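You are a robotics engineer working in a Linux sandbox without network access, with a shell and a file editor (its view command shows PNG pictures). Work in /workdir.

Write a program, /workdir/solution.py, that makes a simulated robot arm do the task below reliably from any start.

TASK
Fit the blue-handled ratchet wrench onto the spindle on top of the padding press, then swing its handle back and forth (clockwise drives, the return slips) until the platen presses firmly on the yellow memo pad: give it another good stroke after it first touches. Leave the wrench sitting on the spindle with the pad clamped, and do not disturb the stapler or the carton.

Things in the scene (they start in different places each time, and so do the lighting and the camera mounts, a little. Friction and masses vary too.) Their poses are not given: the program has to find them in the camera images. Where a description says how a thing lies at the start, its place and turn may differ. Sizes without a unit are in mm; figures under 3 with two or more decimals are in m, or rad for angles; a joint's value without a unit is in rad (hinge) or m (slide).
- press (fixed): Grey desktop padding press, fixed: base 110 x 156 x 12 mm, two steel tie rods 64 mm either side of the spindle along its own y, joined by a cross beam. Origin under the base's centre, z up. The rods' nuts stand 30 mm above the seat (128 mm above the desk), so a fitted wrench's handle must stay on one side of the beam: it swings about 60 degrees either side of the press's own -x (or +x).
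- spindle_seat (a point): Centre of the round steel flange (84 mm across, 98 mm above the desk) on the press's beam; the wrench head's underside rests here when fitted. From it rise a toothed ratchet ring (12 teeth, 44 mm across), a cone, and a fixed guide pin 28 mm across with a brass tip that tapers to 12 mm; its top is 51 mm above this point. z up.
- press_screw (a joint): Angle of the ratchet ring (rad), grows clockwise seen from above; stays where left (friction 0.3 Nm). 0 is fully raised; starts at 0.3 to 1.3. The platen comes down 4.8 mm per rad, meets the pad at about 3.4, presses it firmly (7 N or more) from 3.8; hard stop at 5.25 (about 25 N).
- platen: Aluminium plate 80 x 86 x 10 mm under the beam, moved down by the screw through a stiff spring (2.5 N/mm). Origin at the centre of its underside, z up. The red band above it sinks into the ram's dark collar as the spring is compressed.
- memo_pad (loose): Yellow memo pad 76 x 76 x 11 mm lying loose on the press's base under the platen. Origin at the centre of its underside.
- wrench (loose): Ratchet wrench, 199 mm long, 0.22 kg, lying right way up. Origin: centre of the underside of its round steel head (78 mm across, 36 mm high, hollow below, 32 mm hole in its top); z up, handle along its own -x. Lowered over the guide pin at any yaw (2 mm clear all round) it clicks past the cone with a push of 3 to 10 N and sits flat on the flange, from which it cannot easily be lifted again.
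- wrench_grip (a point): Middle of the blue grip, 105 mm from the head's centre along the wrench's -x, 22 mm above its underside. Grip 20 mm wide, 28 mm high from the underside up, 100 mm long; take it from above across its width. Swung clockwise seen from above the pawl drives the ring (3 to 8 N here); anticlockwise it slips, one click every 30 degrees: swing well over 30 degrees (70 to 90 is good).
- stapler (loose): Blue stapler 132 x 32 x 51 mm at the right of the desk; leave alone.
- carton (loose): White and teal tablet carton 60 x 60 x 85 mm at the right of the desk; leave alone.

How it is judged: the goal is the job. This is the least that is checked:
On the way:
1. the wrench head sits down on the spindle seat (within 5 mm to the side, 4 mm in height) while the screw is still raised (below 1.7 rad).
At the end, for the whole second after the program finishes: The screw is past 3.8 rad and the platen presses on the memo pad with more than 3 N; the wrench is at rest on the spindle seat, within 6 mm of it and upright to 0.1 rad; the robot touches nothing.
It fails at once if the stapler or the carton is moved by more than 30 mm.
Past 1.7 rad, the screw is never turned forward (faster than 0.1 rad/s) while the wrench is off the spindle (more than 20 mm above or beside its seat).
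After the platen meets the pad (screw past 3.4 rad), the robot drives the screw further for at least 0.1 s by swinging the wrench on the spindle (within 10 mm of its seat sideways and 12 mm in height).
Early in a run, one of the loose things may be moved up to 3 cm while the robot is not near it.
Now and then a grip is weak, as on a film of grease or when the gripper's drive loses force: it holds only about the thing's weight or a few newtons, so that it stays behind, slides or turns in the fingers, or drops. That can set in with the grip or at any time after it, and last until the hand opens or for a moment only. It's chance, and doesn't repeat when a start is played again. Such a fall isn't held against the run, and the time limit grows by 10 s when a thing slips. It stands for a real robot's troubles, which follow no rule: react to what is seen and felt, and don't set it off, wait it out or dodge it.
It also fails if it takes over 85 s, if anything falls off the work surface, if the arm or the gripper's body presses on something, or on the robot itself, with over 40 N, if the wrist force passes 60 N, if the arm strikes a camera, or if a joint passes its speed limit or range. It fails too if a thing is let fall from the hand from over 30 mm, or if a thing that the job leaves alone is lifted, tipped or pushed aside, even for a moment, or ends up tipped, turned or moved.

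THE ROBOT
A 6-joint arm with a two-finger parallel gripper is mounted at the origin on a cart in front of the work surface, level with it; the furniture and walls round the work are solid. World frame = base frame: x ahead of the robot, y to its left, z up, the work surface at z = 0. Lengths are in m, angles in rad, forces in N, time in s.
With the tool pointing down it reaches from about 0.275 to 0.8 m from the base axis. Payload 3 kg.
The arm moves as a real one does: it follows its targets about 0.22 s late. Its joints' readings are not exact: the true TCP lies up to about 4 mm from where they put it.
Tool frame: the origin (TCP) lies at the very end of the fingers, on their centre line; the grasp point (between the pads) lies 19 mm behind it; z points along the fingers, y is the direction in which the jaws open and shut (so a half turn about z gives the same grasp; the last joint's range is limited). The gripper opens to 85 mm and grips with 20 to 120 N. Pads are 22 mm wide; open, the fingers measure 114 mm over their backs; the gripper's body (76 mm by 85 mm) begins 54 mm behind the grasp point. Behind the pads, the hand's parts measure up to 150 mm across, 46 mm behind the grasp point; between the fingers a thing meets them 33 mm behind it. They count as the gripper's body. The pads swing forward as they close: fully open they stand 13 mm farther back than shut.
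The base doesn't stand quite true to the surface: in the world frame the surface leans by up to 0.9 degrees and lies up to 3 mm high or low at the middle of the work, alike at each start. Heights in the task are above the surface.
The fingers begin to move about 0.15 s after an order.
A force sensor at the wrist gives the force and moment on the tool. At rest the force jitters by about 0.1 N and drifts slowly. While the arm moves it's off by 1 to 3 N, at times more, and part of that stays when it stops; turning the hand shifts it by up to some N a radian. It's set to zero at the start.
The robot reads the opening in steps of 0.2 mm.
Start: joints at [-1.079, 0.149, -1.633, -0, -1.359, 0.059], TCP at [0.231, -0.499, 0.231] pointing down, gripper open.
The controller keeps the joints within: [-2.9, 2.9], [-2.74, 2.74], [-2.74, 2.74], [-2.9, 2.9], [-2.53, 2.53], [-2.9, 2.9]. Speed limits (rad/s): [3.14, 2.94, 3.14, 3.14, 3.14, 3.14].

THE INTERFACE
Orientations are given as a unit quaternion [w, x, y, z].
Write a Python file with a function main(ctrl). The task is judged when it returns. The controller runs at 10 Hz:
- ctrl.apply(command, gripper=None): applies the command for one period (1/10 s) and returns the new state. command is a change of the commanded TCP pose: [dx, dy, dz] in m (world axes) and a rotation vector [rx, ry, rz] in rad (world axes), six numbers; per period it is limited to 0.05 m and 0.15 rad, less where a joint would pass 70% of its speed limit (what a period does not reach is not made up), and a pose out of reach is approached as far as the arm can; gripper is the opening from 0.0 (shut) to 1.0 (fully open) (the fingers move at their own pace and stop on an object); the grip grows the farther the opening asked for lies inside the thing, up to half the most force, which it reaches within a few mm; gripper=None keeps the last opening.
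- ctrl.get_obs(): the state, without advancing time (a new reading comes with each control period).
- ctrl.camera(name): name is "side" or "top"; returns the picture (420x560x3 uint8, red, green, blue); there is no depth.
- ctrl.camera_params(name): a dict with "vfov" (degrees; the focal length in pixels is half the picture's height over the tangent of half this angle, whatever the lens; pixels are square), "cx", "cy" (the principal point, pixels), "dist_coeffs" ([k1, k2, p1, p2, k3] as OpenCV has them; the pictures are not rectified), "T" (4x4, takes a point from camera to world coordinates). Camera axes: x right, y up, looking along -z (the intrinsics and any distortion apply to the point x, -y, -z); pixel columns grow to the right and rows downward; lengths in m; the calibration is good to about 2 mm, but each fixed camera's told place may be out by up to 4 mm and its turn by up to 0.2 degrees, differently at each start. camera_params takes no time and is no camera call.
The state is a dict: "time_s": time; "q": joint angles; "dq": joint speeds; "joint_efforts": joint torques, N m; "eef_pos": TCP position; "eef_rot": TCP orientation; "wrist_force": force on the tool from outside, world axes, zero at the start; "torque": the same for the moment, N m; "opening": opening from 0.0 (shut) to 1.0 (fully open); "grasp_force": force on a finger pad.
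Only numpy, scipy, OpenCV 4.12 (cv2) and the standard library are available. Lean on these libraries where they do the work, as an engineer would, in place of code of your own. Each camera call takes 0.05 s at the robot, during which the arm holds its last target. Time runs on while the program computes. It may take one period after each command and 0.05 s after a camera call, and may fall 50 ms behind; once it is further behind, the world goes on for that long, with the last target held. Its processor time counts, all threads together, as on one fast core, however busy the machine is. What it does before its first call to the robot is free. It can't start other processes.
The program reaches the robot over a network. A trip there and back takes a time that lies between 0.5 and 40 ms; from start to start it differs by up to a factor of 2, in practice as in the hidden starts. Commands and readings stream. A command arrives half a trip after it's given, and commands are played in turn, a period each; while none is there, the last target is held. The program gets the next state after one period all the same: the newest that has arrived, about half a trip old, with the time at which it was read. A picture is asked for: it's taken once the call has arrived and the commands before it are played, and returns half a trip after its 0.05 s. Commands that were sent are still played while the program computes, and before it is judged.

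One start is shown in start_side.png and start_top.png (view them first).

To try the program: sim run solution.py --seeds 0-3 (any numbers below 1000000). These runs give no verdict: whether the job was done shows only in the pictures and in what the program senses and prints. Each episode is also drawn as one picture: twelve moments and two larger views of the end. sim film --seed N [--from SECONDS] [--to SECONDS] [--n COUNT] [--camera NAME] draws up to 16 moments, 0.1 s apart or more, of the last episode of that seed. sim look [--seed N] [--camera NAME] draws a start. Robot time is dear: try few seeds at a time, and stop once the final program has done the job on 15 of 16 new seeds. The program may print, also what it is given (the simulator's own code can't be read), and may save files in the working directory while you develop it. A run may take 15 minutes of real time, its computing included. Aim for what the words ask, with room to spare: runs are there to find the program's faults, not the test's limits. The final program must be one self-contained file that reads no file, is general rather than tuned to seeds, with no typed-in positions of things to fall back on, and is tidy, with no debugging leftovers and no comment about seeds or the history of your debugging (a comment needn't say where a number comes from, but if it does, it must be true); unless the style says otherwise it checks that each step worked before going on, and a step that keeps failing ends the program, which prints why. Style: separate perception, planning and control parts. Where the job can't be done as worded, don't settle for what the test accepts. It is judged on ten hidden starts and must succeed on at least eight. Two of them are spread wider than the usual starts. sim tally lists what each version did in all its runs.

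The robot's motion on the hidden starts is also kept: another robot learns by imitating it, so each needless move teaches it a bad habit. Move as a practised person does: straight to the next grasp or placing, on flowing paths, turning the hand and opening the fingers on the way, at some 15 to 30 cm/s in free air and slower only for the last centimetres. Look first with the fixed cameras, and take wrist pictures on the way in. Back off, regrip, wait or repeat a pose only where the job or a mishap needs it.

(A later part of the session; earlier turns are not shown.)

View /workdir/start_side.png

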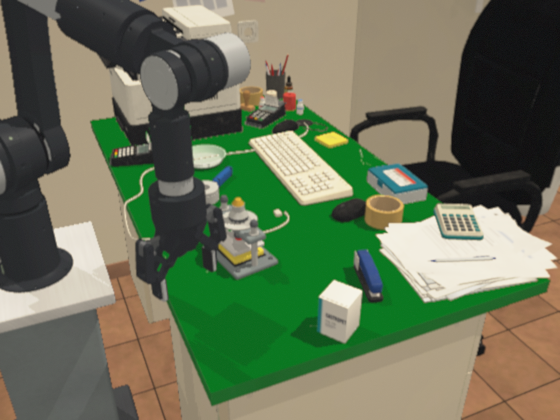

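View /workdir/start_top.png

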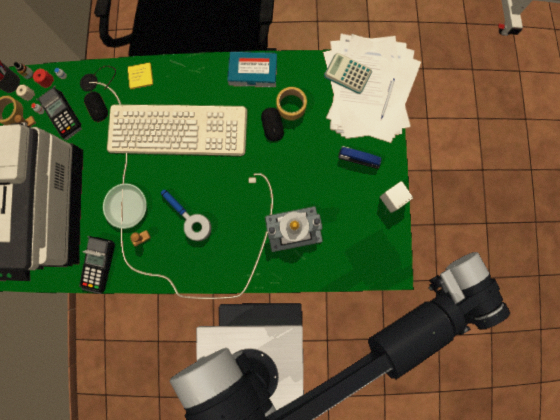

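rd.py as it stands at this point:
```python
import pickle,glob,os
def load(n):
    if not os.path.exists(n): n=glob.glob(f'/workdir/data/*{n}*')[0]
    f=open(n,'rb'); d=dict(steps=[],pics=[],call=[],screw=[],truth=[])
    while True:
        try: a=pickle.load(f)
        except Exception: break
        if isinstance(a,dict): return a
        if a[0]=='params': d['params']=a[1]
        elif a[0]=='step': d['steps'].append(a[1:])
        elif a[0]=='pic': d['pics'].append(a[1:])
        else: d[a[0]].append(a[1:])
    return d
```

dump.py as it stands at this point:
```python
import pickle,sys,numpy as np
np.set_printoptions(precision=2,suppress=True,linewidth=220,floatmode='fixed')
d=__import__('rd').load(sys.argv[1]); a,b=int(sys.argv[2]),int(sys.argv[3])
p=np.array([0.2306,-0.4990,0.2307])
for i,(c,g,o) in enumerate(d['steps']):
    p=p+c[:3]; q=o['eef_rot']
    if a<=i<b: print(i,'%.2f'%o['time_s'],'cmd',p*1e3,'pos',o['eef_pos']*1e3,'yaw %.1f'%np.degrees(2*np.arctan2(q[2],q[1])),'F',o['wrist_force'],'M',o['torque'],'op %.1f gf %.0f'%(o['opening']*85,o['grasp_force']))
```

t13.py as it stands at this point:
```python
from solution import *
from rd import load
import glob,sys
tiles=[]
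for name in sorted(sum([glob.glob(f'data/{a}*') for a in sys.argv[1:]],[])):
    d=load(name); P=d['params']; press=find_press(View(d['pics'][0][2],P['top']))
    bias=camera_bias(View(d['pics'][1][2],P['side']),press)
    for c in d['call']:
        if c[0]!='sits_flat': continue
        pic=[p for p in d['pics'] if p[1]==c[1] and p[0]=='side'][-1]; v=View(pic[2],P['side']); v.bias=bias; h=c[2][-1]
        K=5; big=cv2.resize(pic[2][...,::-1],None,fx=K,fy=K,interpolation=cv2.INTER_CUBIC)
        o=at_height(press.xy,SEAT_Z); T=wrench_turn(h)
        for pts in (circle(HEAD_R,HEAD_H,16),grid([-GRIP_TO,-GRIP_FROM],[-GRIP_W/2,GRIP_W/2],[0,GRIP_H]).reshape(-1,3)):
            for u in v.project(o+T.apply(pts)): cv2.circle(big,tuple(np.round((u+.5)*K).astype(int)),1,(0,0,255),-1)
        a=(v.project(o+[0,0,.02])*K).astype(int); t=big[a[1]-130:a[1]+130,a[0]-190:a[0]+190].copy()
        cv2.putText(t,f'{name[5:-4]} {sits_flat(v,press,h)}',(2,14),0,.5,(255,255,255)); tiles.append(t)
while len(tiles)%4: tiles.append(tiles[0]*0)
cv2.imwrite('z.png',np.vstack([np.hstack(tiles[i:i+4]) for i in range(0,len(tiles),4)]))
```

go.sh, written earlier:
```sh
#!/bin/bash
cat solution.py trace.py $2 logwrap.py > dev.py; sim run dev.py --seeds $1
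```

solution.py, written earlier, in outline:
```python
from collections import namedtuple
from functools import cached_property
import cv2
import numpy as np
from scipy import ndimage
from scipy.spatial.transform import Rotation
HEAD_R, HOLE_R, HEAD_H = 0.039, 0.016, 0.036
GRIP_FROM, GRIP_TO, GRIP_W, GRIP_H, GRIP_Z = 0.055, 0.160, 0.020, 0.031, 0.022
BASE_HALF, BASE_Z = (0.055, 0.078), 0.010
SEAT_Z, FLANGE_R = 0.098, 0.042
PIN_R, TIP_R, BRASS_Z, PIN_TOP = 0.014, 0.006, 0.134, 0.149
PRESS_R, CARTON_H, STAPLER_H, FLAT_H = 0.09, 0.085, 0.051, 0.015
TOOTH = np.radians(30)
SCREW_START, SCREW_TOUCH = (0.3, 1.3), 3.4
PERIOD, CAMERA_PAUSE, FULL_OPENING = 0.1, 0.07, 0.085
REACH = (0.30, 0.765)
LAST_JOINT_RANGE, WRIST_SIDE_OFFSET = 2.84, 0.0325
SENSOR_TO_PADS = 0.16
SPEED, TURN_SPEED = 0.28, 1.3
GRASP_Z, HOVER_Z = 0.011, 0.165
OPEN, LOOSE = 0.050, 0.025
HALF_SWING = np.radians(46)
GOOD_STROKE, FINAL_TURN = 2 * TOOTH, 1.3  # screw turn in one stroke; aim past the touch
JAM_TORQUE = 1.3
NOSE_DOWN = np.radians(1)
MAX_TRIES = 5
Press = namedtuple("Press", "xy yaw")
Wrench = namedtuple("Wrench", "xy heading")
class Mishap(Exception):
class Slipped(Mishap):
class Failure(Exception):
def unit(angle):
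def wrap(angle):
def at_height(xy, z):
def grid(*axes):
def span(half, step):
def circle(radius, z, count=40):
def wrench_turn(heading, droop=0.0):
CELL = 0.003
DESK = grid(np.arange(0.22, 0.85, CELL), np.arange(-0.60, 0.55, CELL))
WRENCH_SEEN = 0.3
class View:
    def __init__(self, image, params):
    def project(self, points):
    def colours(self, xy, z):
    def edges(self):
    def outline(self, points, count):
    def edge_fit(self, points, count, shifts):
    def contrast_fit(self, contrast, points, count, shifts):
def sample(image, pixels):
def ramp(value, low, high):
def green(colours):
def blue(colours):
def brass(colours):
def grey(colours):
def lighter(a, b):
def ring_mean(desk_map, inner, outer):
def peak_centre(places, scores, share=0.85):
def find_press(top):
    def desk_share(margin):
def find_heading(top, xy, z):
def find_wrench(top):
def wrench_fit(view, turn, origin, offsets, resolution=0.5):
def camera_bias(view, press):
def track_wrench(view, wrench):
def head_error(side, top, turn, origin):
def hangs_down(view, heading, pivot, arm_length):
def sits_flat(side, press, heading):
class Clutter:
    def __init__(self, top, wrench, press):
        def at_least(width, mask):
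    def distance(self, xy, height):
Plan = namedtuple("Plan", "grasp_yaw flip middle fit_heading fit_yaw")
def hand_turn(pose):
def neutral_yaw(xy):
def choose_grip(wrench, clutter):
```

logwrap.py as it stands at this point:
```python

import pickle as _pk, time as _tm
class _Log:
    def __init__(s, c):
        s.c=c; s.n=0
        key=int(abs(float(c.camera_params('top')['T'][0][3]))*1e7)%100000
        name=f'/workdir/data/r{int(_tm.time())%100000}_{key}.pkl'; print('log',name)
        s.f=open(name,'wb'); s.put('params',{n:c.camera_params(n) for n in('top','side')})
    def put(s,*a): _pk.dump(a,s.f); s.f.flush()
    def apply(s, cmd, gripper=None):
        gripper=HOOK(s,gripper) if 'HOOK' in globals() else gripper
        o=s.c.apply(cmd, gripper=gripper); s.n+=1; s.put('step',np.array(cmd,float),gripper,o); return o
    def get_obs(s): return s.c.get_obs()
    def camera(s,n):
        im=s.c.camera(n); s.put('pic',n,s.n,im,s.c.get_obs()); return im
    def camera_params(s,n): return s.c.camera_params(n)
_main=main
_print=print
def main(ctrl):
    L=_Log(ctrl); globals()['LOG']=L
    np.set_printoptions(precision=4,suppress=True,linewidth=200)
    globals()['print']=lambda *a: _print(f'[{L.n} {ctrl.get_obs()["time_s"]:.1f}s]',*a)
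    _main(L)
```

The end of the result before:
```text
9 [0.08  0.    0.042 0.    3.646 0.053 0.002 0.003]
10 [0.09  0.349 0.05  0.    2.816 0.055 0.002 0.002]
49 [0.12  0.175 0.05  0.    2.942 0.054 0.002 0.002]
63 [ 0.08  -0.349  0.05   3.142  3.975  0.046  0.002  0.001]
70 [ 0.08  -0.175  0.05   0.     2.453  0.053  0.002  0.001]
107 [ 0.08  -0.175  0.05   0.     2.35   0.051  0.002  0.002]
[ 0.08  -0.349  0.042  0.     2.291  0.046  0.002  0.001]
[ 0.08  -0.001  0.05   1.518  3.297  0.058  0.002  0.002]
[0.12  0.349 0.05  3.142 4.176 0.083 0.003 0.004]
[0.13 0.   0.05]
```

```bash
cd /workdir && cat > t14.py <<'E'
from solution import *
from rd import load
import glob,sys
np.set_printoptions(precision=0,suppress=True,linewidth=250)
for name in sorted(sum([glob.glob(f'data/{a}*') for a in sys.argv[1:]],[])):
    d=load(name); S=d['steps']
    i=next(i for i,(c,g,o) in enumerate(S) if g==0); j=next((k for k,(c,g,o) in enumerate(S) if k>i and g is not None and g>0),len(S))
    M0=S[i-1][2]['torque']; out=[]
    for c,g,o in S[i+4:j-12]:
        R=Rotation.from_quat(np.roll(o['eef_rot'],-1)); out.append([R.inv().apply(o['torque']-M0)[1]*100,o['eef_pos'][2]*100,o['grasp_force']])
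    print(name,M0*100); print(np.array(out).T.round().astype(int)[:2 if np.min(np.array(out)[:,2])>40 else 3])
E
python t14.py r2528 r26
```

```text
data/r25281_44453.pkl [-0.  0.  0.]
[[-4 -6]
 [ 1  1]]
data/r25281_63194.pkl [-0. -1.  1.]
[[ 38  37  39  -3 -13 -15 -11 -15 -16 -13 -14  -9 -12 -12 -11 -13 -12 -15 -10  -8 -10 -13 -12 -15 -18 -18 -18 -15 -15 -10  -9 -11 -10 -12 -12 -11 -11 -13 -12  -3  10  23  64  45  39  42  43  41  42  42 104 119 117 100  84  69  53  40  32   4  -9
    8]
 [  1   1   1   1   2   4   6   8  11  13  15  17  18  18  18  18  18  18  18  18  18  18  18  18  18  18  18  18  18  18  18  18  18  17  16  16  15  14  14  13  13  13  12  12  12  12  12  12  12  12  12  12  12  12  12  12  12  12  12  13  13
   13]]
data/r25281_89441.pkl [-1. -1.  0.]
[[ 5  5  5  4 16 10  9 12  9  6  5  4  5  4 19 10  8  8 10 11 12 10 10 10  8  7  8  7  9  7  9]
 [ 1  1  1  1  1  2  3  6  8 11 13 15 16 17 18 18 18 18 18 18 18 18 18 18 18 18 18 18 17 17 16]]
data/r25282_99952.pkl [-2. -1.  1.]
[[32 33 33 17 13  9 15 13 10 13 12 10 10 13  9 12  2  8 10  8  8  4  5  5  6  6  8  8  7  8  5  8  9  7  8  7  7]
 [ 1  1  1  1  2  4  6  8 11 13 15 16 17 18 18 18 18 18 18 18 18 18 18 18 18 18 18 18 18 18 18 17 17 16 15 14 13]]
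data/r26255_63194.pkl [ 0. -2.  1.]
[[ 37  38  38  -4 -14 -18 -11 -13 -15 -16 -16 -11 -12 -12 -12 -13 -12 -16 -11  -8 -11 -14 -13 -15 -18 -19 -18 -15 -15 -11 -11  -9 -14 -11 -11 -13]
 [  1   1   1   1   2   4   6   8  11  13  15  17  18  18  18  18  18  18  18  18  18  18  18  18  18  18  18  18  18  18  18  18  18  17  17  16]]
data/r26296_63462.pkl [-1. -1. -0.]
[[53 54 54 69 25 14 12 14 13 14  9 11 15 12 10 14 11 13 13 13 12 12 12  9 10  8 10 10 13 12 10 12 12 10 11 13 12 14 12]
 [ 2  2  2  2  2  2  3  5  8 10 13 15 16 17 18 18 18 18 18 18 18 18 18 18 18 18 18 18 18 18 18 18 18 17 17 16 15 14 14]]
data/r26296_63671.pkl [-1.  1.  2.]
[[-7 -6 -5 18 16 12 16 17 21 20 23  9 15 17 16 14  9 11 10  9 11 10 13 12 12  8 15 13 17 13 12 11  6]
 [ 1  1  1  1  2  4  6  8 11 13 15 17 18 18 18 18 18 18 18 18 18 18 18 18 18 18 17 16 16 15 14 14 13]]
data/r26296_86618.pkl [-0.  1. -0.]
[[ 49  50  50  49 -10  -9 -11  -8  -9  -7  -9  -9 -13  -9 -10  -8  -9  -9  -9 -10 -12 -13 -12 -11 -10  -7  -7  -7  -7  -5  -8  -8]
 [  1   1   1   1   1   2   4   6   8  10  13  15  16  18  18  18  18  18  18  18  18  18  18  18  18  18  18  18  18  17  17  16]]
data/r26296_89506.pkl [-1. -2.  1.]
[[  7   8   7 -15 -13 -15 -13 -17 -13 -18 -12 -14 -12 -13 -13 -13 -14 -13 -13 -15 -16 -17 -17 -16 -14 -13 -12  -9 -14 -14 -15 -13 -14]
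 [  1   1   1   1   2   4   6   8  13  15  17  17  18  18  18  18  18  18  18  18  18  18  18  18  18  18  18  18  18  17  16  16  15]]
data/r26331_24433.pkl [ -4. -23.   0.]
[[-37 -34 -34  29  39  34  35  33  31  30  30  27  31  32  29  33  32  31  37  30  35  33  34  35  38  40  41  40  41  38  38  38  38  32  37  38  39 -24  19  14]
 [  1   1   1   1   2   4   6   9  11  13  15  17  18  18  18  18  18  18  18  19  19  19  19  19  19  19  19  19  18  18  18  18  18  18  17  16  15  15  14  14]]
data/r26617_63671.pkl [-0.  0.  0.]
[[32 32 17  8 12 11 14 12 13 15 16  6 12 11  8  6  4  5  3  4  7  6  8  9  8  6  9  7 10  8  8  8]
 [ 1  1  1  2  2  4  6  8 11 13 15 17 17 18 18 18 18 18 18 18 18 18 18 18 18 18 17 16 15 15 14 13]]
data/r26652_63462.pkl [-1.  1.  0.]
[[48 48 49 58  8 13 12 14 14 13 13 12 14 14 12 14 12 13 15 13 14 13 12 11 12 12 11 12 13 13 11 14 12 10 12 12 14 13 13]
 [ 2  2  2  2  2  2  3  5  8 10 13 15 16 17 18 18 18 18 18 18 18 18 18 18 18 18 18 18 18 18 18 18 18 17 17 16 15 14 14]]
data/r26653_24433.pkl [ -1. -11.   1.]
[[ 9  9  9 39 33 29 31 28 27 26 21 27 25 26 27 27 28 27 28 31 25 26 27 28 30 32 32 32 32 29 29 28 28 25 29 27 28]
 [ 1  1  1  1  2  4  6  9 11 13 15 17 18 18 18 18 18 18 18 19 19 19 19 19 19 19 19 18 18 18 18 18 18 18 17 16 16]]
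data/r26690_46110.pkl [ 1.  1. -1.]
[[ 4  3  3 25 20 20 19 19 11 10 10 13 16 17 18 19 18 19 19 18 20 16 26 16 16 19 21 23 23 22 21 20 18 17 17 16 16 16 15]
 [ 1  1  1  1  2  4  6  8 11 13 15 17 18 18 18 18 18 18 18 18 18 18 18 18 18 18 18 18 18 18 18 18 18 18 18 18 17 16 16]]
```

```bash
cd /workdir && sed -i 's/o=s.c.apply(cmd, gripper=gripper); s.n+=1; s.put(.step.,np.array(cmd,float),gripper,o); return o/o=s.c.apply(cmd, gripper=gripper); s.n+=1; s.put("step",np.array(cmd,float),gripper,o); return s.fake(o)/; s/def get_obs(s): return s.c.get_obs()/def get_obs(s): return s.fake(s.c.get_obs())\n    def fake(s,o): return dict(o,grasp_force=56.) if getattr(s,"weak",0)==1 else o/' logwrap.py && cat > weak.py <<'E'

def HOOK(L,g):
    o=L.c.get_obs(); w=getattr(L,'weak',0)
    if w==0 and g==0 and o['eef_pos'][2]>WEAK_Z: L.weak=w=1; print('INJECT')
    if w==1:
        if g>0: L.weak=2
        else: return WEAK_OP/.085
    return g
E
(cat weak.py; echo "WEAK_Z,WEAK_OP=0.14,0.0198") > h.py; ./go.sh 11 h.py | cut -c1-170
```

```text
seed 11: ran (35.0 s, 0.11 s of it while the program computed)
  peaks (forces smoothed over 0.04 s; joint_speed as a share of its limit): {'wrist_N': 32.47, 'joint_speed': 0.37}
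  printed:
    log /workdir/data/r26849_21205.pkl
    [0 0.1s] find_press Press(xy=array([0.4917, 0.1423]), yaw=np.float64(-0.23320110430425509))
    [0 0.1s] find_wrench (Wrench(xy=array([ 0.4901, -0.114 ]), heading=np.float64(-0.23308003264025765)), [0.82])
    [0 0.2s] plan_job (array([-0.2331,  0.    , -0.2332,  0.5697,  0.5697]), np.float64(0.08))
    [13 1.6s] track_wrench ('top', array([0., 0.]), [0.82])
    [18 2.2s] track_wrench ('side', array([0., 0.]), [0.57])
    [22 2.7s] track_wrench ('side', array([0., 0.]), [0.57])
    [45 5.1s] hangs_down (np.False_, [0.3, 0.28, 0.13, 0.06, 0.07])
    [45 5.1s] INJECT
    [58 6.6s] head_error (array([-0.0007,  0.0002, -0.0006]), [0.35, 0.42])
    [88 9.7s] sits_flat (np.False_, [0.18, 0.17, 0.29, 0.48])
    [88 9.7s] Mishap: the wrench does not sit flat on the seat.
    [116 12.7s] sits_flat (np.False_, [0.04, 0.01, 0.05, 0.06])
    [188 20.0s] sits_flat (np.True_, [0.27, 0.17, 0.19, 0.29])
    [188 20.0s] seat gap -0.0008 off [-0.0004  0.    ] grasp [ 0.5679 -0.1325  0.011  -0.2331 -0.    ]
    [313 32.5s] start 0.49 driven 4.12
    [313 32.5s]    1.05 [0.58 0.6  0.58 0.55 0.54 0.53 0.53 0.52 0.5  0.49 0.46]
    [313 32.5s]    2.11 [0.63 0.59 0.57 0.55 0.55 0.55 0.53 0.49 0.49 0.51 0.46]
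    [313 32.5s]    3.15 [0.63 0.59 0.57 0.56 0.54 0.55 0.55 0.54 0.55 0.51 0.53]
    [313 32.5s]    4.11 [0.7  0.68 0.66 0.66 0.67 0.66 0.63 0.61 0.62 0.64]
    [324 33.7s] sits_flat (np.True_, [0.42, 0.25, 0.07, 0.06])
    [324 33.7s] Done: the screw is about 1.2 rad past the platen's first touch.
seed 11 drawn, picture: /workdir/pics/film_26_11.png
1 run
```

```bash
cd /workdir && python dump.py r26849 44 92; python dump.py r26849 120 175; python dump.py r26849 310 326; sim film --seed 11 --from 8 --to 20 --n 16 --camera side; python t13.py r26849
```

View /workdir/z.png

```text
44 5.01 cmd [564.88 -25.49 178.72] pos [ 565.93 -104.17  148.19] yaw -9.2 F [ 0.33 -3.13 -1.59] M [-0.11 -0.06  0.00] op 18.5 gf 60
45 5.20 cmd [564.01   5.20 178.91] pos [567.67 -54.34 172.63] yaw -2.0 F [ 0.83  1.97 -1.87] M [ 0.09 -0.08 -0.00] op 18.5 gf 60
46 5.30 cmd [563.18  34.48 178.91] pos [568.57 -32.24 178.71] yaw 1.2 F [ 0.13 -1.43 -0.96] M [-0.08 -0.08  0.02] op 19.2 gf 39
47 5.40 cmd [562.35  63.76 178.91] pos [567.97  -7.84 180.50] yaw 4.8 F [ 0.58 -0.30 -0.97] M [-0.02 -0.06 -0.00] op 19.9 gf 11
48 5.50 cmd [561.52  93.04 178.91] pos [566.99  19.31 180.96] yaw 8.7 F [ 1.52  0.22 -1.98] M [-0.00 -0.06  0.01] op 19.9 gf 11
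49 5.60 cmd [560.70 121.91 178.91] pos [565.32  47.64 181.01] yaw 12.8 F [-0.42 -0.36 -1.78] M [ 0.01 -0.06  0.00] op 19.9 gf 11
50 5.70 cmd [559.98 147.57 178.91] pos [562.31  76.00 181.08] yaw 17.0 F [-1.40 -2.38 -3.15] M [ 0.01 -0.02 -0.00] op 19.9 gf 11
51 5.80 cmd [559.43 167.06 178.91] pos [561.02 104.03 182.36] yaw 21.1 F [ 0.07 -1.78 -2.47] M [ 0.03 -0.05  0.00] op 19.9 gf 11
52 5.90 cmd [559.08 179.08 178.91] pos [560.67 129.95 182.88] yaw 24.9 F [ 1.07  1.15 -1.63] M [ 0.07 -0.06 -0.01] op 19.9 gf 11
53 6.00 cmd [558.94 184.33 178.91] pos [560.15 151.36 182.82] yaw 28.0 F [ 0.58  0.34 -3.08] M [ 0.08 -0.05 -0.01] op 19.9 gf 11
54 6.10 cmd [558.91 185.33 178.91] pos [559.52 166.80 182.43] yaw 30.2 F [-0.34  0.42 -1.03] M [ 0.09 -0.03  0.00] op 19.9 gf 11
55 6.20 cmd [558.91 185.33 178.91] pos [559.28 176.15 181.34] yaw 31.5 F [ 0.08  0.74 -1.74] M [ 0.08 -0.05  0.00] op 19.9 gf 11
56 6.30 cmd [558.91 185.33 178.91] pos [558.99 181.23 180.27] yaw 32.2 F [ 0.19  0.15 -2.29] M [ 0.07 -0.05  0.01] op 19.9 gf 11
57 6.40 cmd [558.91 185.33 178.91] pos [558.91 183.12 179.74] yaw 32.4 F [ 0.28 -0.02 -2.02] M [ 0.04 -0.05  0.01] op 19.9 gf 11
58 6.72 cmd [558.97 185.32 178.45] pos [559.03 184.66 179.56] yaw 32.6 F [ 0.32  0.23 -2.01] M [ 0.03 -0.05  0.01] op 19.9 gf 11
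59 6.83 cmd [559.24 185.24 175.50] pos [559.01 184.79 179.49] yaw 32.6 F [ 0.30  0.26 -1.92] M [ 0.03 -0.06 -0.01] op 19.9 gf 11
60 6.92 cmd [559.51 185.16 169.05] pos [558.91 184.83 179.01] yaw 32.6 F [ 0.55 -0.16 -1.52] M [ 0.03 -0.06 -0.00] op 19.9 gf 11
61 7.03 cmd [559.57 185.14 160.11] pos [558.76 184.78 177.67] yaw 32.6 F [-0.44  0.05 -1.55] M [ 0.01 -0.01  0.01] op 19.9 gf 11
62 7.12 cmd [559.57 185.14 150.71] pos [561.42 185.81 174.68] yaw 32.7 F [ 0.10  0.72 -1.09] M [ 0.04 -0.08  0.00] op 19.9 gf 11
63 7.22 cmd [559.57 185.14 141.78] pos [561.77 185.96 166.84] yaw 32.7 F [ 0.26  0.34 -1.87] M [ 0.03 -0.06  0.01] op 19.9 gf 11
64 7.33 cmd [559.57 185.14 135.33] pos [560.43 185.43 156.57] yaw 32.7 F [-0.36 -0.33 -2.90] M [ 0.02 -0.04 -0.00] op 19.9 gf 11
65 7.42 cmd [559.57 185.14 132.33] pos [559.88 185.19 147.35] yaw 32.7 F [-0.54 -0.08 -2.22] M [ 0.01 -0.01 -0.01] op 19.9 gf 11
66 7.53 cmd [559.57 185.14 129.33] pos [559.54 185.03 140.23] yaw 32.7 F [-0.94 -0.36 -2.50] M [-0.06  0.17 -0.03] op 19.9 gf 3
67 7.62 cmd [559.57 185.14 126.33] pos [559.40 184.95 135.56] yaw 32.7 F [-0.95 -0.87 -0.66] M [-0.22  0.18  0.03] op 19.9 gf 3
68 7.72 cmd [559.57 185.14 123.33] pos [559.67 185.07 132.08] yaw 32.7 F [-0.38 -0.94 -0.91] M [-0.18  0.16  0.03] op 19.9 gf 3
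69 7.83 cmd [559.57 185.14 120.33] pos [559.69 185.10 128.84] yaw 32.7 F [-0.13 -0.78 -0.65] M [-0.16  0.18  0.03] op 19.9 gf 3
70 7.92 cmd [559.57 185.14 117.33] pos [559.65 185.06 125.63] yaw 32.7 F [-1.19 -0.72 -0.77] M [-0.17  0.19  0.03] op 19.9 gf 3
71 8.03 cmd [559.57 185.14 114.59] pos [559.64 185.06 122.52] yaw 32.7 F [-0.79 -1.01 -0.76] M [-0.18  0.19  0.03] op 19.9 gf 3
72 8.12 cmd [559.57 185.14 112.48] pos [559.62 185.05 119.48] yaw 32.7 F [-0.31 -0.81 -0.70] M [-0.18  0.18  0.03] op 19.9 gf 3
73 8.22 cmd [559.57 185.14 110.97] pos [559.60 185.05 116.69] yaw 32.7 F [-0.40 -0.84 -0.41] M [-0.18  0.19  0.02] op 19.9 gf 3
74 8.32 cmd [559.57 185.14 109.97] pos [559.59 185.03 114.39] yaw 32.7 F [-0.31 -1.05 -0.87] M [-0.16  0.18  0.01] op 19.9 gf 3
75 8.43 cmd [559.57 185.14 108.97] pos [559.58 185.04 112.60] yaw 32.7 F [-1.03 -0.25 -0.63] M [-0.12  0.20  0.01] op 19.9 gf 3
76 8.53 cmd [559.57 185.14 107.97] pos [559.61 185.05 111.30] yaw 32.7 F [-0.74 -0.39 -1.13] M [-0.08  0.23 -0.02] op 19.9 gf 3
77 8.62 cmd [559.57 185.14 106.97] pos [559.61 185.04 110.20] yaw 32.7 F [-0.84 -0.97 -0.58] M [-0.21  0.21  0.02] op 19.9 gf 3
78 8.72 cmd [559.57 185.14 105.97] pos [559.54 185.01 109.13] yaw 32.7 F [-1.38 -0.72 -0.66] M [-0.21  0.28  0.02] op 19.9 gf 3
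79 8.82 cmd [559.57 185.14 104.97] pos [559.32 185.32 108.01] yaw 32.7 F [-1.68 -1.15 -0.24] M [-0.21  0.38 -0.01] op 19.9 gf 3
80 8.93 cmd [559.57 185.14 103.97] pos [559.20 185.29 106.96] yaw 32.7 F [-2.20 -1.52  0.17] M [-0.27  0.49 -0.02] op 19.9 gf 3
81 9.03 cmd [559.49 185.09 103.06] pos [559.09 185.23 105.91] yaw 32.7 F [-3.19 -2.18  0.10] M [-0.34  0.62 -0.01] op 19.9 gf 3
82 9.12 cmd [559.25 184.94 102.26] pos [559.13 185.25 105.15] yaw 32.7 F [-4.45 -2.81  3.85] M [-0.45  0.83 -0.04] op 19.9 gf 4
83 9.22 cmd [558.81 184.68 101.98] pos [559.18 185.27 104.39] yaw 32.7 F [-4.11 -2.63  4.06] M [-0.44  0.83 -0.02] op 19.9 gf 4
84 9.32 cmd [558.81 184.68 105.35] pos [559.15 185.26 103.56] yaw 32.6 F [-3.27 -1.55  3.18] M [-0.38  0.67 -0.00] op 19.9 gf 4
85 9.43 cmd [558.81 184.68 105.35] pos [559.09 185.26 103.19] yaw 32.7 F [ 0.81  0.73 -0.10] M [ 0.03 -0.05  0.00] op 20.3 gf 0
86 9.53 cmd [559.19 185.30 105.35] pos [559.08 185.24 103.18] yaw 32.7 F [0.13 0.08 0.14] M [-0.01  0.01 -0.01] op 24.9 gf 0
87 9.62 cmd [559.19 185.30 105.35] pos [558.90 185.17 103.16] yaw 32.7 F [0.43 0.34 0.47] M [-0.00 -0.03 -0.01] op 24.9 gf 0
88 9.82 cmd [559.19 185.30 105.35] pos [557.77 184.77 104.06] yaw 32.5 F [ 0.33 -0.09  0.22] M [-0.01 -0.01  0.00] op 24.9 gf 0
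89 9.92 cmd [559.19 185.30 105.35] pos [558.77 184.63 104.85] yaw 32.5 F [-0.45 -0.09  0.41] M [-0.00 -0.00  0.01] op 25.6 gf 0
90 10.02 cmd [559.19 185.30 105.35] pos [559.12 184.27 105.29] yaw 32.5 F [-0.06  0.06  0.27] M [ 0.00 -0.00  0.01] op 39.5 gf 0
91 10.12 cmd [559.19 185.30 106.17] pos [559.31 184.20 105.58] yaw 32.5 F [0.18 0.25 0.29] M [ 0.00 -0.01  0.01] op 49.9 gf 0
120 13.20 cmd [ 402.46 -119.06  222.17] pos [ 387.79 -164.55  229.28] yaw -17.1 F [-0.27 -1.34  0.25] M [-0.04  0.02  0.00] op 5.8 gf 0
121 13.30 cmd [410.39 -91.89 218.04] pos [ 392.18 -149.94  227.14] yaw -14.7 F [-0.51 -1.34  0.22] M [-0.03  0.01  0.00] op 0.0 gf 0
122 13.40 cmd [418.51 -64.10 213.83] pos [ 398.53 -130.16  224.26] yaw -11.5 F [-0.03 -0.21 -0.18] M [-0.03  0.00 -0.00] op 0.0 gf 0
123 13.50 cmd [426.62 -36.30 209.61] pos [ 406.10 -106.48  222.08] yaw -7.6 F [-0.44 -1.41  1.56] M [-0.00 -0.01  0.00] op 0.0 gf 0
124 13.60 cmd [434.74  -8.50 205.39] pos [414.42 -80.59 220.30] yaw -3.4 F [-1.33 -0.24  0.57] M [-0.01 -0.01  0.00] op 0.0 gf 0
125 13.70 cmd [442.86  19.30 201.17] pos [421.23 -53.57 215.09] yaw 1.0 F [-0.78 -0.11  1.09] M [-0.00 -0.01 -0.01] op 0.0 gf 0
126 13.80 cmd [450.97  47.09 196.95] pos [426.92 -26.31 208.24] yaw 5.4 F [-1.43  1.02  0.88] M [ 0.00  0.02 -0.01] op 0.0 gf 0
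127 13.90 cmd [458.95  74.40 192.81] pos [434.95   0.94 203.95] yaw 9.9 F [ 1.64  0.41 -0.17] M [ 0.01 -0.01 -0.01] op 0.0 gf 0
128 14.00 cmd [465.96  98.41 189.16] pos [443.39  28.27 200.18] yaw 14.4 F [1.07 0.35 1.18] M [ 0.01 -0.01  0.01] op 0.0 gf 0
129 14.10 cmd [471.22 116.42 186.43] pos [451.36  54.93 196.30] yaw 18.7 F [-1.72  1.34  0.26] M [ 0.01 -0.03 -0.01] op 0.0 gf 0
130 14.20 cmd [474.40 127.32 184.78] pos [458.42  79.24 192.62] yaw 22.6 F [-0.07 -0.84 -0.70] M [ 0.02 -0.02  0.01] op 0.0 gf 0
131 14.30 cmd [475.74 131.92 184.08] pos [463.98  99.21 189.45] yaw 25.8 F [0.55 1.29 0.03] M [ 0.03 -0.01  0.01] op 0.0 gf 0
132 14.40 cmd [475.97 132.70 183.96] pos [468.39 113.82 187.20] yaw 28.1 F [0.33 0.63 0.18] M [ 0.05 -0.01 -0.01] op 0.0 gf 0
133 14.50 cmd [475.97 132.70 183.96] pos [472.14 123.27 185.90] yaw 29.5 F [0.68 0.00 0.05] M [ 0.02 -0.02 -0.00] op 0.0 gf 0
134 14.60 cmd [475.97 132.70 183.96] pos [474.03 128.06 185.07] yaw 30.2 F [0.67 0.48 0.08] M [ 0.02 -0.02 -0.00] op 0.0 gf 0
135 14.70 cmd [475.97 132.70 183.96] pos [474.93 130.16 184.75] yaw 30.5 F [-0.00  0.80  0.69] M [ 0.00 -0.00 -0.01] op 0.0 gf 0
136 14.80 cmd [475.97 132.70 180.96] pos [475.48 131.08 184.70] yaw 30.7 F [0.18 0.24 0.35] M [ 0.01 -0.00 -0.01] op 0.0 gf 0
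137 14.90 cmd [475.97 132.70 177.96] pos [475.92 131.56 184.28] yaw 30.7 F [0.11 0.61 0.51] M [ 0.00  0.01 -0.01] op 0.0 gf 0
138 15.00 cmd [475.97 132.70 174.96] pos [476.90 132.09 183.27] yaw 30.7 F [ 0.06 -0.05  0.14] M [0.01 0.01 0.00] op 0.0 gf 0
139 15.10 cmd [475.97 132.70 171.96] pos [478.21 132.66 181.97] yaw 30.8 F [0.34 0.37 0.50] M [ 0.00 -0.01 -0.01] op 0.0 gf 0
140 15.20 cmd [475.97 132.70 168.96] pos [479.25 133.09 180.15] yaw 30.8 F [-0.12  0.38  0.22] M [-0.00 -0.02 -0.01] op 0.0 gf 0
141 15.30 cmd [475.97 132.70 165.96] pos [478.23 132.77 176.14] yaw 30.8 F [0.08 0.11 0.34] M [ 0.00 -0.00 -0.00] op 0.0 gf 0
142 15.40 cmd [474.93 132.08 162.96] pos [477.17 132.43 172.02] yaw 30.8 F [-0.11  0.05  0.05] M [ 0.01 -0.01  0.00] op 0.0 gf 0
143 15.50 cmd [473.36 131.15 159.96] pos [476.56 132.24 168.56] yaw 30.8 F [0.03 0.02 0.11] M [ 0.01 -0.01 -0.00] op 0.0 gf 0
144 15.60 cmd [471.79 130.21 156.96] pos [475.35 131.79 165.34] yaw 30.8 F [-1.60 -0.78  3.56] M [-0.27  0.41  0.00] op 0.0 gf 1
145 15.70 cmd [470.22 129.28 153.96] pos [473.32 131.06 161.92] yaw 30.8 F [-4.37 -3.08  6.33] M [-0.64  0.93 -0.01] op -0.0 gf 3
146 15.80 cmd [468.65 128.34 150.96] pos [471.06 130.25 158.19] yaw 30.9 F [-6.36 -4.89  8.48] M [-0.94  1.32  0.01] op -0.0 gf 4
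147 15.90 cmd [467.13 127.44 148.06] pos [469.20 129.60 154.53] yaw 30.9 F [-5.55 -3.57  9.52] M [-0.70  1.06 -0.00] op -0.0 gf 5
148 16.00 cmd [465.84 126.67 145.59] pos [468.62 129.44 150.99] yaw 31.0 F [-1.99 -0.96  1.58] M [-0.24  0.53  0.00] op -0.0 gf 1
149 16.10 cmd [464.78 126.04 143.55] pos [466.90 128.83 147.34] yaw 31.0 F [-0.99 -0.16  1.63] M [-0.18  0.31  0.00] op -0.0 gf 1
150 16.20 cmd [463.94 125.54 141.95] pos [465.62 128.39 144.48] yaw 31.0 F [0.88 0.38 0.78] M [ 0.04 -0.13  0.00] op 0.0 gf 0
151 16.30 cmd [463.94 125.54 140.70] pos [464.86 128.13 143.52] yaw 31.1 F [1.05 0.02 1.11] M [ 0.05 -0.13 -0.01] op 0.0 gf 0
152 16.40 cmd [463.94 125.54 139.55] pos [464.27 127.34 142.79] yaw 31.0 F [1.00 0.83 0.71] M [ 0.09 -0.09 -0.01] op 0.0 gf 0
153 16.50 cmd [463.94 125.54 138.50] pos [464.15 126.34 141.82] yaw 30.9 F [0.52 0.44 0.90] M [ 0.10 -0.08 -0.01] op 0.0 gf 0
154 16.60 cmd [463.94 125.54 137.56] pos [464.24 125.69 141.00] yaw 30.9 F [0.58 0.62 0.78] M [ 0.09 -0.07 -0.01] op 0.0 gf 0
155 16.70 cmd [463.94 125.54 136.72] pos [464.37 125.31 140.38] yaw 30.8 F [0.27 0.57 1.14] M [ 0.07 -0.04  0.01] op 0.0 gf 0
156 16.80 cmd [463.94 125.54 135.92] pos [464.43 125.15 139.84] yaw 30.8 F [-0.03  0.11  0.73] M [0.03 0.05 0.01] op 0.0 gf 0
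157 16.90 cmd [463.94 125.54 135.12] pos [464.25 125.39 139.29] yaw 30.7 F [-0.51  0.18  1.10] M [-0.05  0.15  0.01] op 0.0 gf 0
158 17.00 cmd [463.94 125.54 134.32] pos [464.38 125.43 138.89] yaw 30.7 F [-0.56 -0.05  0.88] M [-0.06  0.16 -0.01] op 0.0 gf 0
159 17.10 cmd [463.94 125.54 133.52] pos [464.58 125.51 138.44] yaw 30.7 F [-0.52 -0.16  0.58] M [-0.00  0.10  0.00] op 0.0 gf 0
160 17.20 cmd [463.94 125.54 132.72] pos [464.68 125.52 137.04] yaw 30.7 F [-1.73 -0.66 13.84] M [-0.03  0.31 -0.01] op 0.0 gf 8
161 17.30 cmd [464.68 125.57 137.01] pos [464.69 125.52 136.93] yaw 30.7 F [-5.02 -0.88 32.20] M [-0.11  0.93  0.01] op 0.0 gf 16
162 17.40 cmd [464.68 125.57 137.78] pos [464.69 125.52 136.93] yaw 30.7 F [-5.02 -0.92 32.18] M [-0.11  0.93  0.01] op 0.0 gf 16
163 17.50 cmd [464.68 125.57 142.49] pos [464.70 125.50 136.92] yaw 30.7 F [-5.04 -0.95 32.06] M [-0.10  0.94 -0.00] op 0.0 gf 16
164 17.60 cmd [464.68 125.57 152.10] pos [464.67 125.52 137.00] yaw 30.7 F [-1.57 -0.01 22.76] M [0.03 0.33 0.00] op 0.0 gf 11
165 17.70 cmd [464.68 125.57 163.89] pos [463.40 125.11 137.26] yaw 30.7 F [ 0.72 -0.42  0.16] M [-0.00 -0.02  0.01] op 0.0 gf 0
166 17.80 cmd [464.68 125.57 173.49] pos [460.94 124.25 142.17] yaw 30.7 F [ 0.72 -0.14  0.59] M [-0.01  0.01  0.00] op 0.0 gf 0
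167 17.90 cmd [464.68 125.57 178.19] pos [462.76 124.86 154.53] yaw 30.7 F [-0.05 -0.24  2.07] M [ 0.00 -0.01  0.00] op 0.0 gf 0
168 18.00 cmd [464.68 125.57 178.96] pos [464.44 125.46 166.48] yaw 30.7 F [-0.02 -0.58  0.10] M [ 0.00 -0.01  0.00] op 0.0 gf 0
169 18.10 cmd [465.38 125.99 179.12] pos [464.89 125.63 173.83] yaw 30.7 F [-0.35 -0.16  0.35] M [ 0.00 -0.00 -0.00] op 0.0 gf 0
170 18.20 cmd [469.97 128.74 180.12] pos [464.91 125.61 177.04] yaw 30.8 F [-0.06 -0.03 -0.29] M [ 0.01  0.00 -0.00] op 0.5 gf 0
171 18.30 cmd [480.71 135.18 182.43] pos [466.01 126.01 179.44] yaw 30.8 F [-0.52 -0.50 -0.70] M [-0.02  0.01  0.00] op 14.5 gf 0
172 18.40 cmd [497.29 145.12 184.83] pos [470.91 127.69 183.96] yaw 30.8 F [-0.42 -0.49  0.35] M [-0.01  0.04 -0.01] op 29.3 gf 0
173 18.50 cmd [517.00 156.93 184.58] pos [480.46 130.99 186.43] yaw 30.5 F [ 0.20 -0.59 -0.33] M [-0.04  0.03 -0.01] op 44.3 gf 0
174 18.60 cmd [535.80 168.20 179.66] pos [494.31 137.65 187.99] yaw 30.4 F [-1.18  0.19  0.12] M [-0.03  0.02  0.01] op 49.9 gf 0
310 32.29 cmd [538.31  76.52 108.80] pos [540.64  83.79 109.30] yaw -51.3 F [ 3.96  4.74 -0.17] M [ 0.80 -0.80  0.05] op 24.9 gf 3
311 32.39 cmd [538.31  76.52 108.80] pos [539.23  82.70 109.38] yaw -52.6 F [ 3.78  4.73 -0.15] M [ 0.92 -0.72  0.08] op 24.9 gf 3
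312 32.49 cmd [538.31  76.52 108.80] pos [538.64  82.25 109.33] yaw -53.2 F [ 4.04  5.09 -0.44] M [ 0.85 -0.70  0.07] op 24.9 gf 3
313 32.59 cmd [538.78  76.92 108.80] pos [538.38  82.05 109.30] yaw -53.5 F [ 3.78  5.23 -0.31] M [ 0.92 -0.69  0.08] op 24.9 gf 3
314 32.69 cmd [541.31  79.06 108.80] pos [538.28  81.99 109.26] yaw -53.5 F [2.02 3.21 0.59] M [ 0.59 -0.48  0.05] op 25.6 gf 2
315 32.79 cmd [545.11  82.26 108.80] pos [538.27  81.70 109.26] yaw -53.1 F [ 0.34  0.81 -0.50] M [ 0.16 -0.06  0.02] op 38.3 gf 0
316 32.89 cmd [547.63  84.40 109.67] pos [538.36  81.14 109.25] yaw -51.5 F [ 0.82  0.13 -0.16] M [ 0.01 -0.11  0.00] op 39.0 gf 0
317 32.99 cmd [548.11  84.80 115.16] pos [540.22  81.54 109.88] yaw -49.3 F [ 0.07  0.05 -0.37] M [0.03 0.00 0.01] op 39.0 gf 0
318 33.09 cmd [548.11  84.80 127.17] pos [544.12  82.37 111.42] yaw -47.5 F [-0.55 -0.49 -0.45] M [ 0.00 -0.01  0.02] op 39.0 gf 0
319 33.19 cmd [548.11  84.80 143.80] pos [546.07  82.75 115.44] yaw -46.3 F [0.02 0.95 0.06] M [ 0.01 -0.00  0.01] op 39.0 gf 0
320 33.29 cmd [548.11  84.80 160.43] pos [546.05  82.77 121.46] yaw -45.8 F [ 0.50 -0.33 -1.10] M [ 0.01 -0.01 -0.01] op 39.0 gf 0
321 33.39 cmd [548.11  84.80 172.44] pos [546.57  82.88 133.96] yaw -45.5 F [ 0.83  1.03 -0.28] M [ 0.01 -0.01  0.00] op 39.0 gf 0
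322 33.49 cmd [548.11  84.80 177.93] pos [547.93  83.18 150.75] yaw -45.4 F [-0.06  1.21 -0.33] M [-0.01 -0.02  0.00] op 39.0 gf 0
323 33.59 cmd [548.11  84.80 178.80] pos [548.80  83.37 164.87] yaw -45.4 F [-0.43 -0.99  0.91] M [ 0.00 -0.02 -0.00] op 39.0 gf 0
picture: /workdir/pics/part_4_11.png
```

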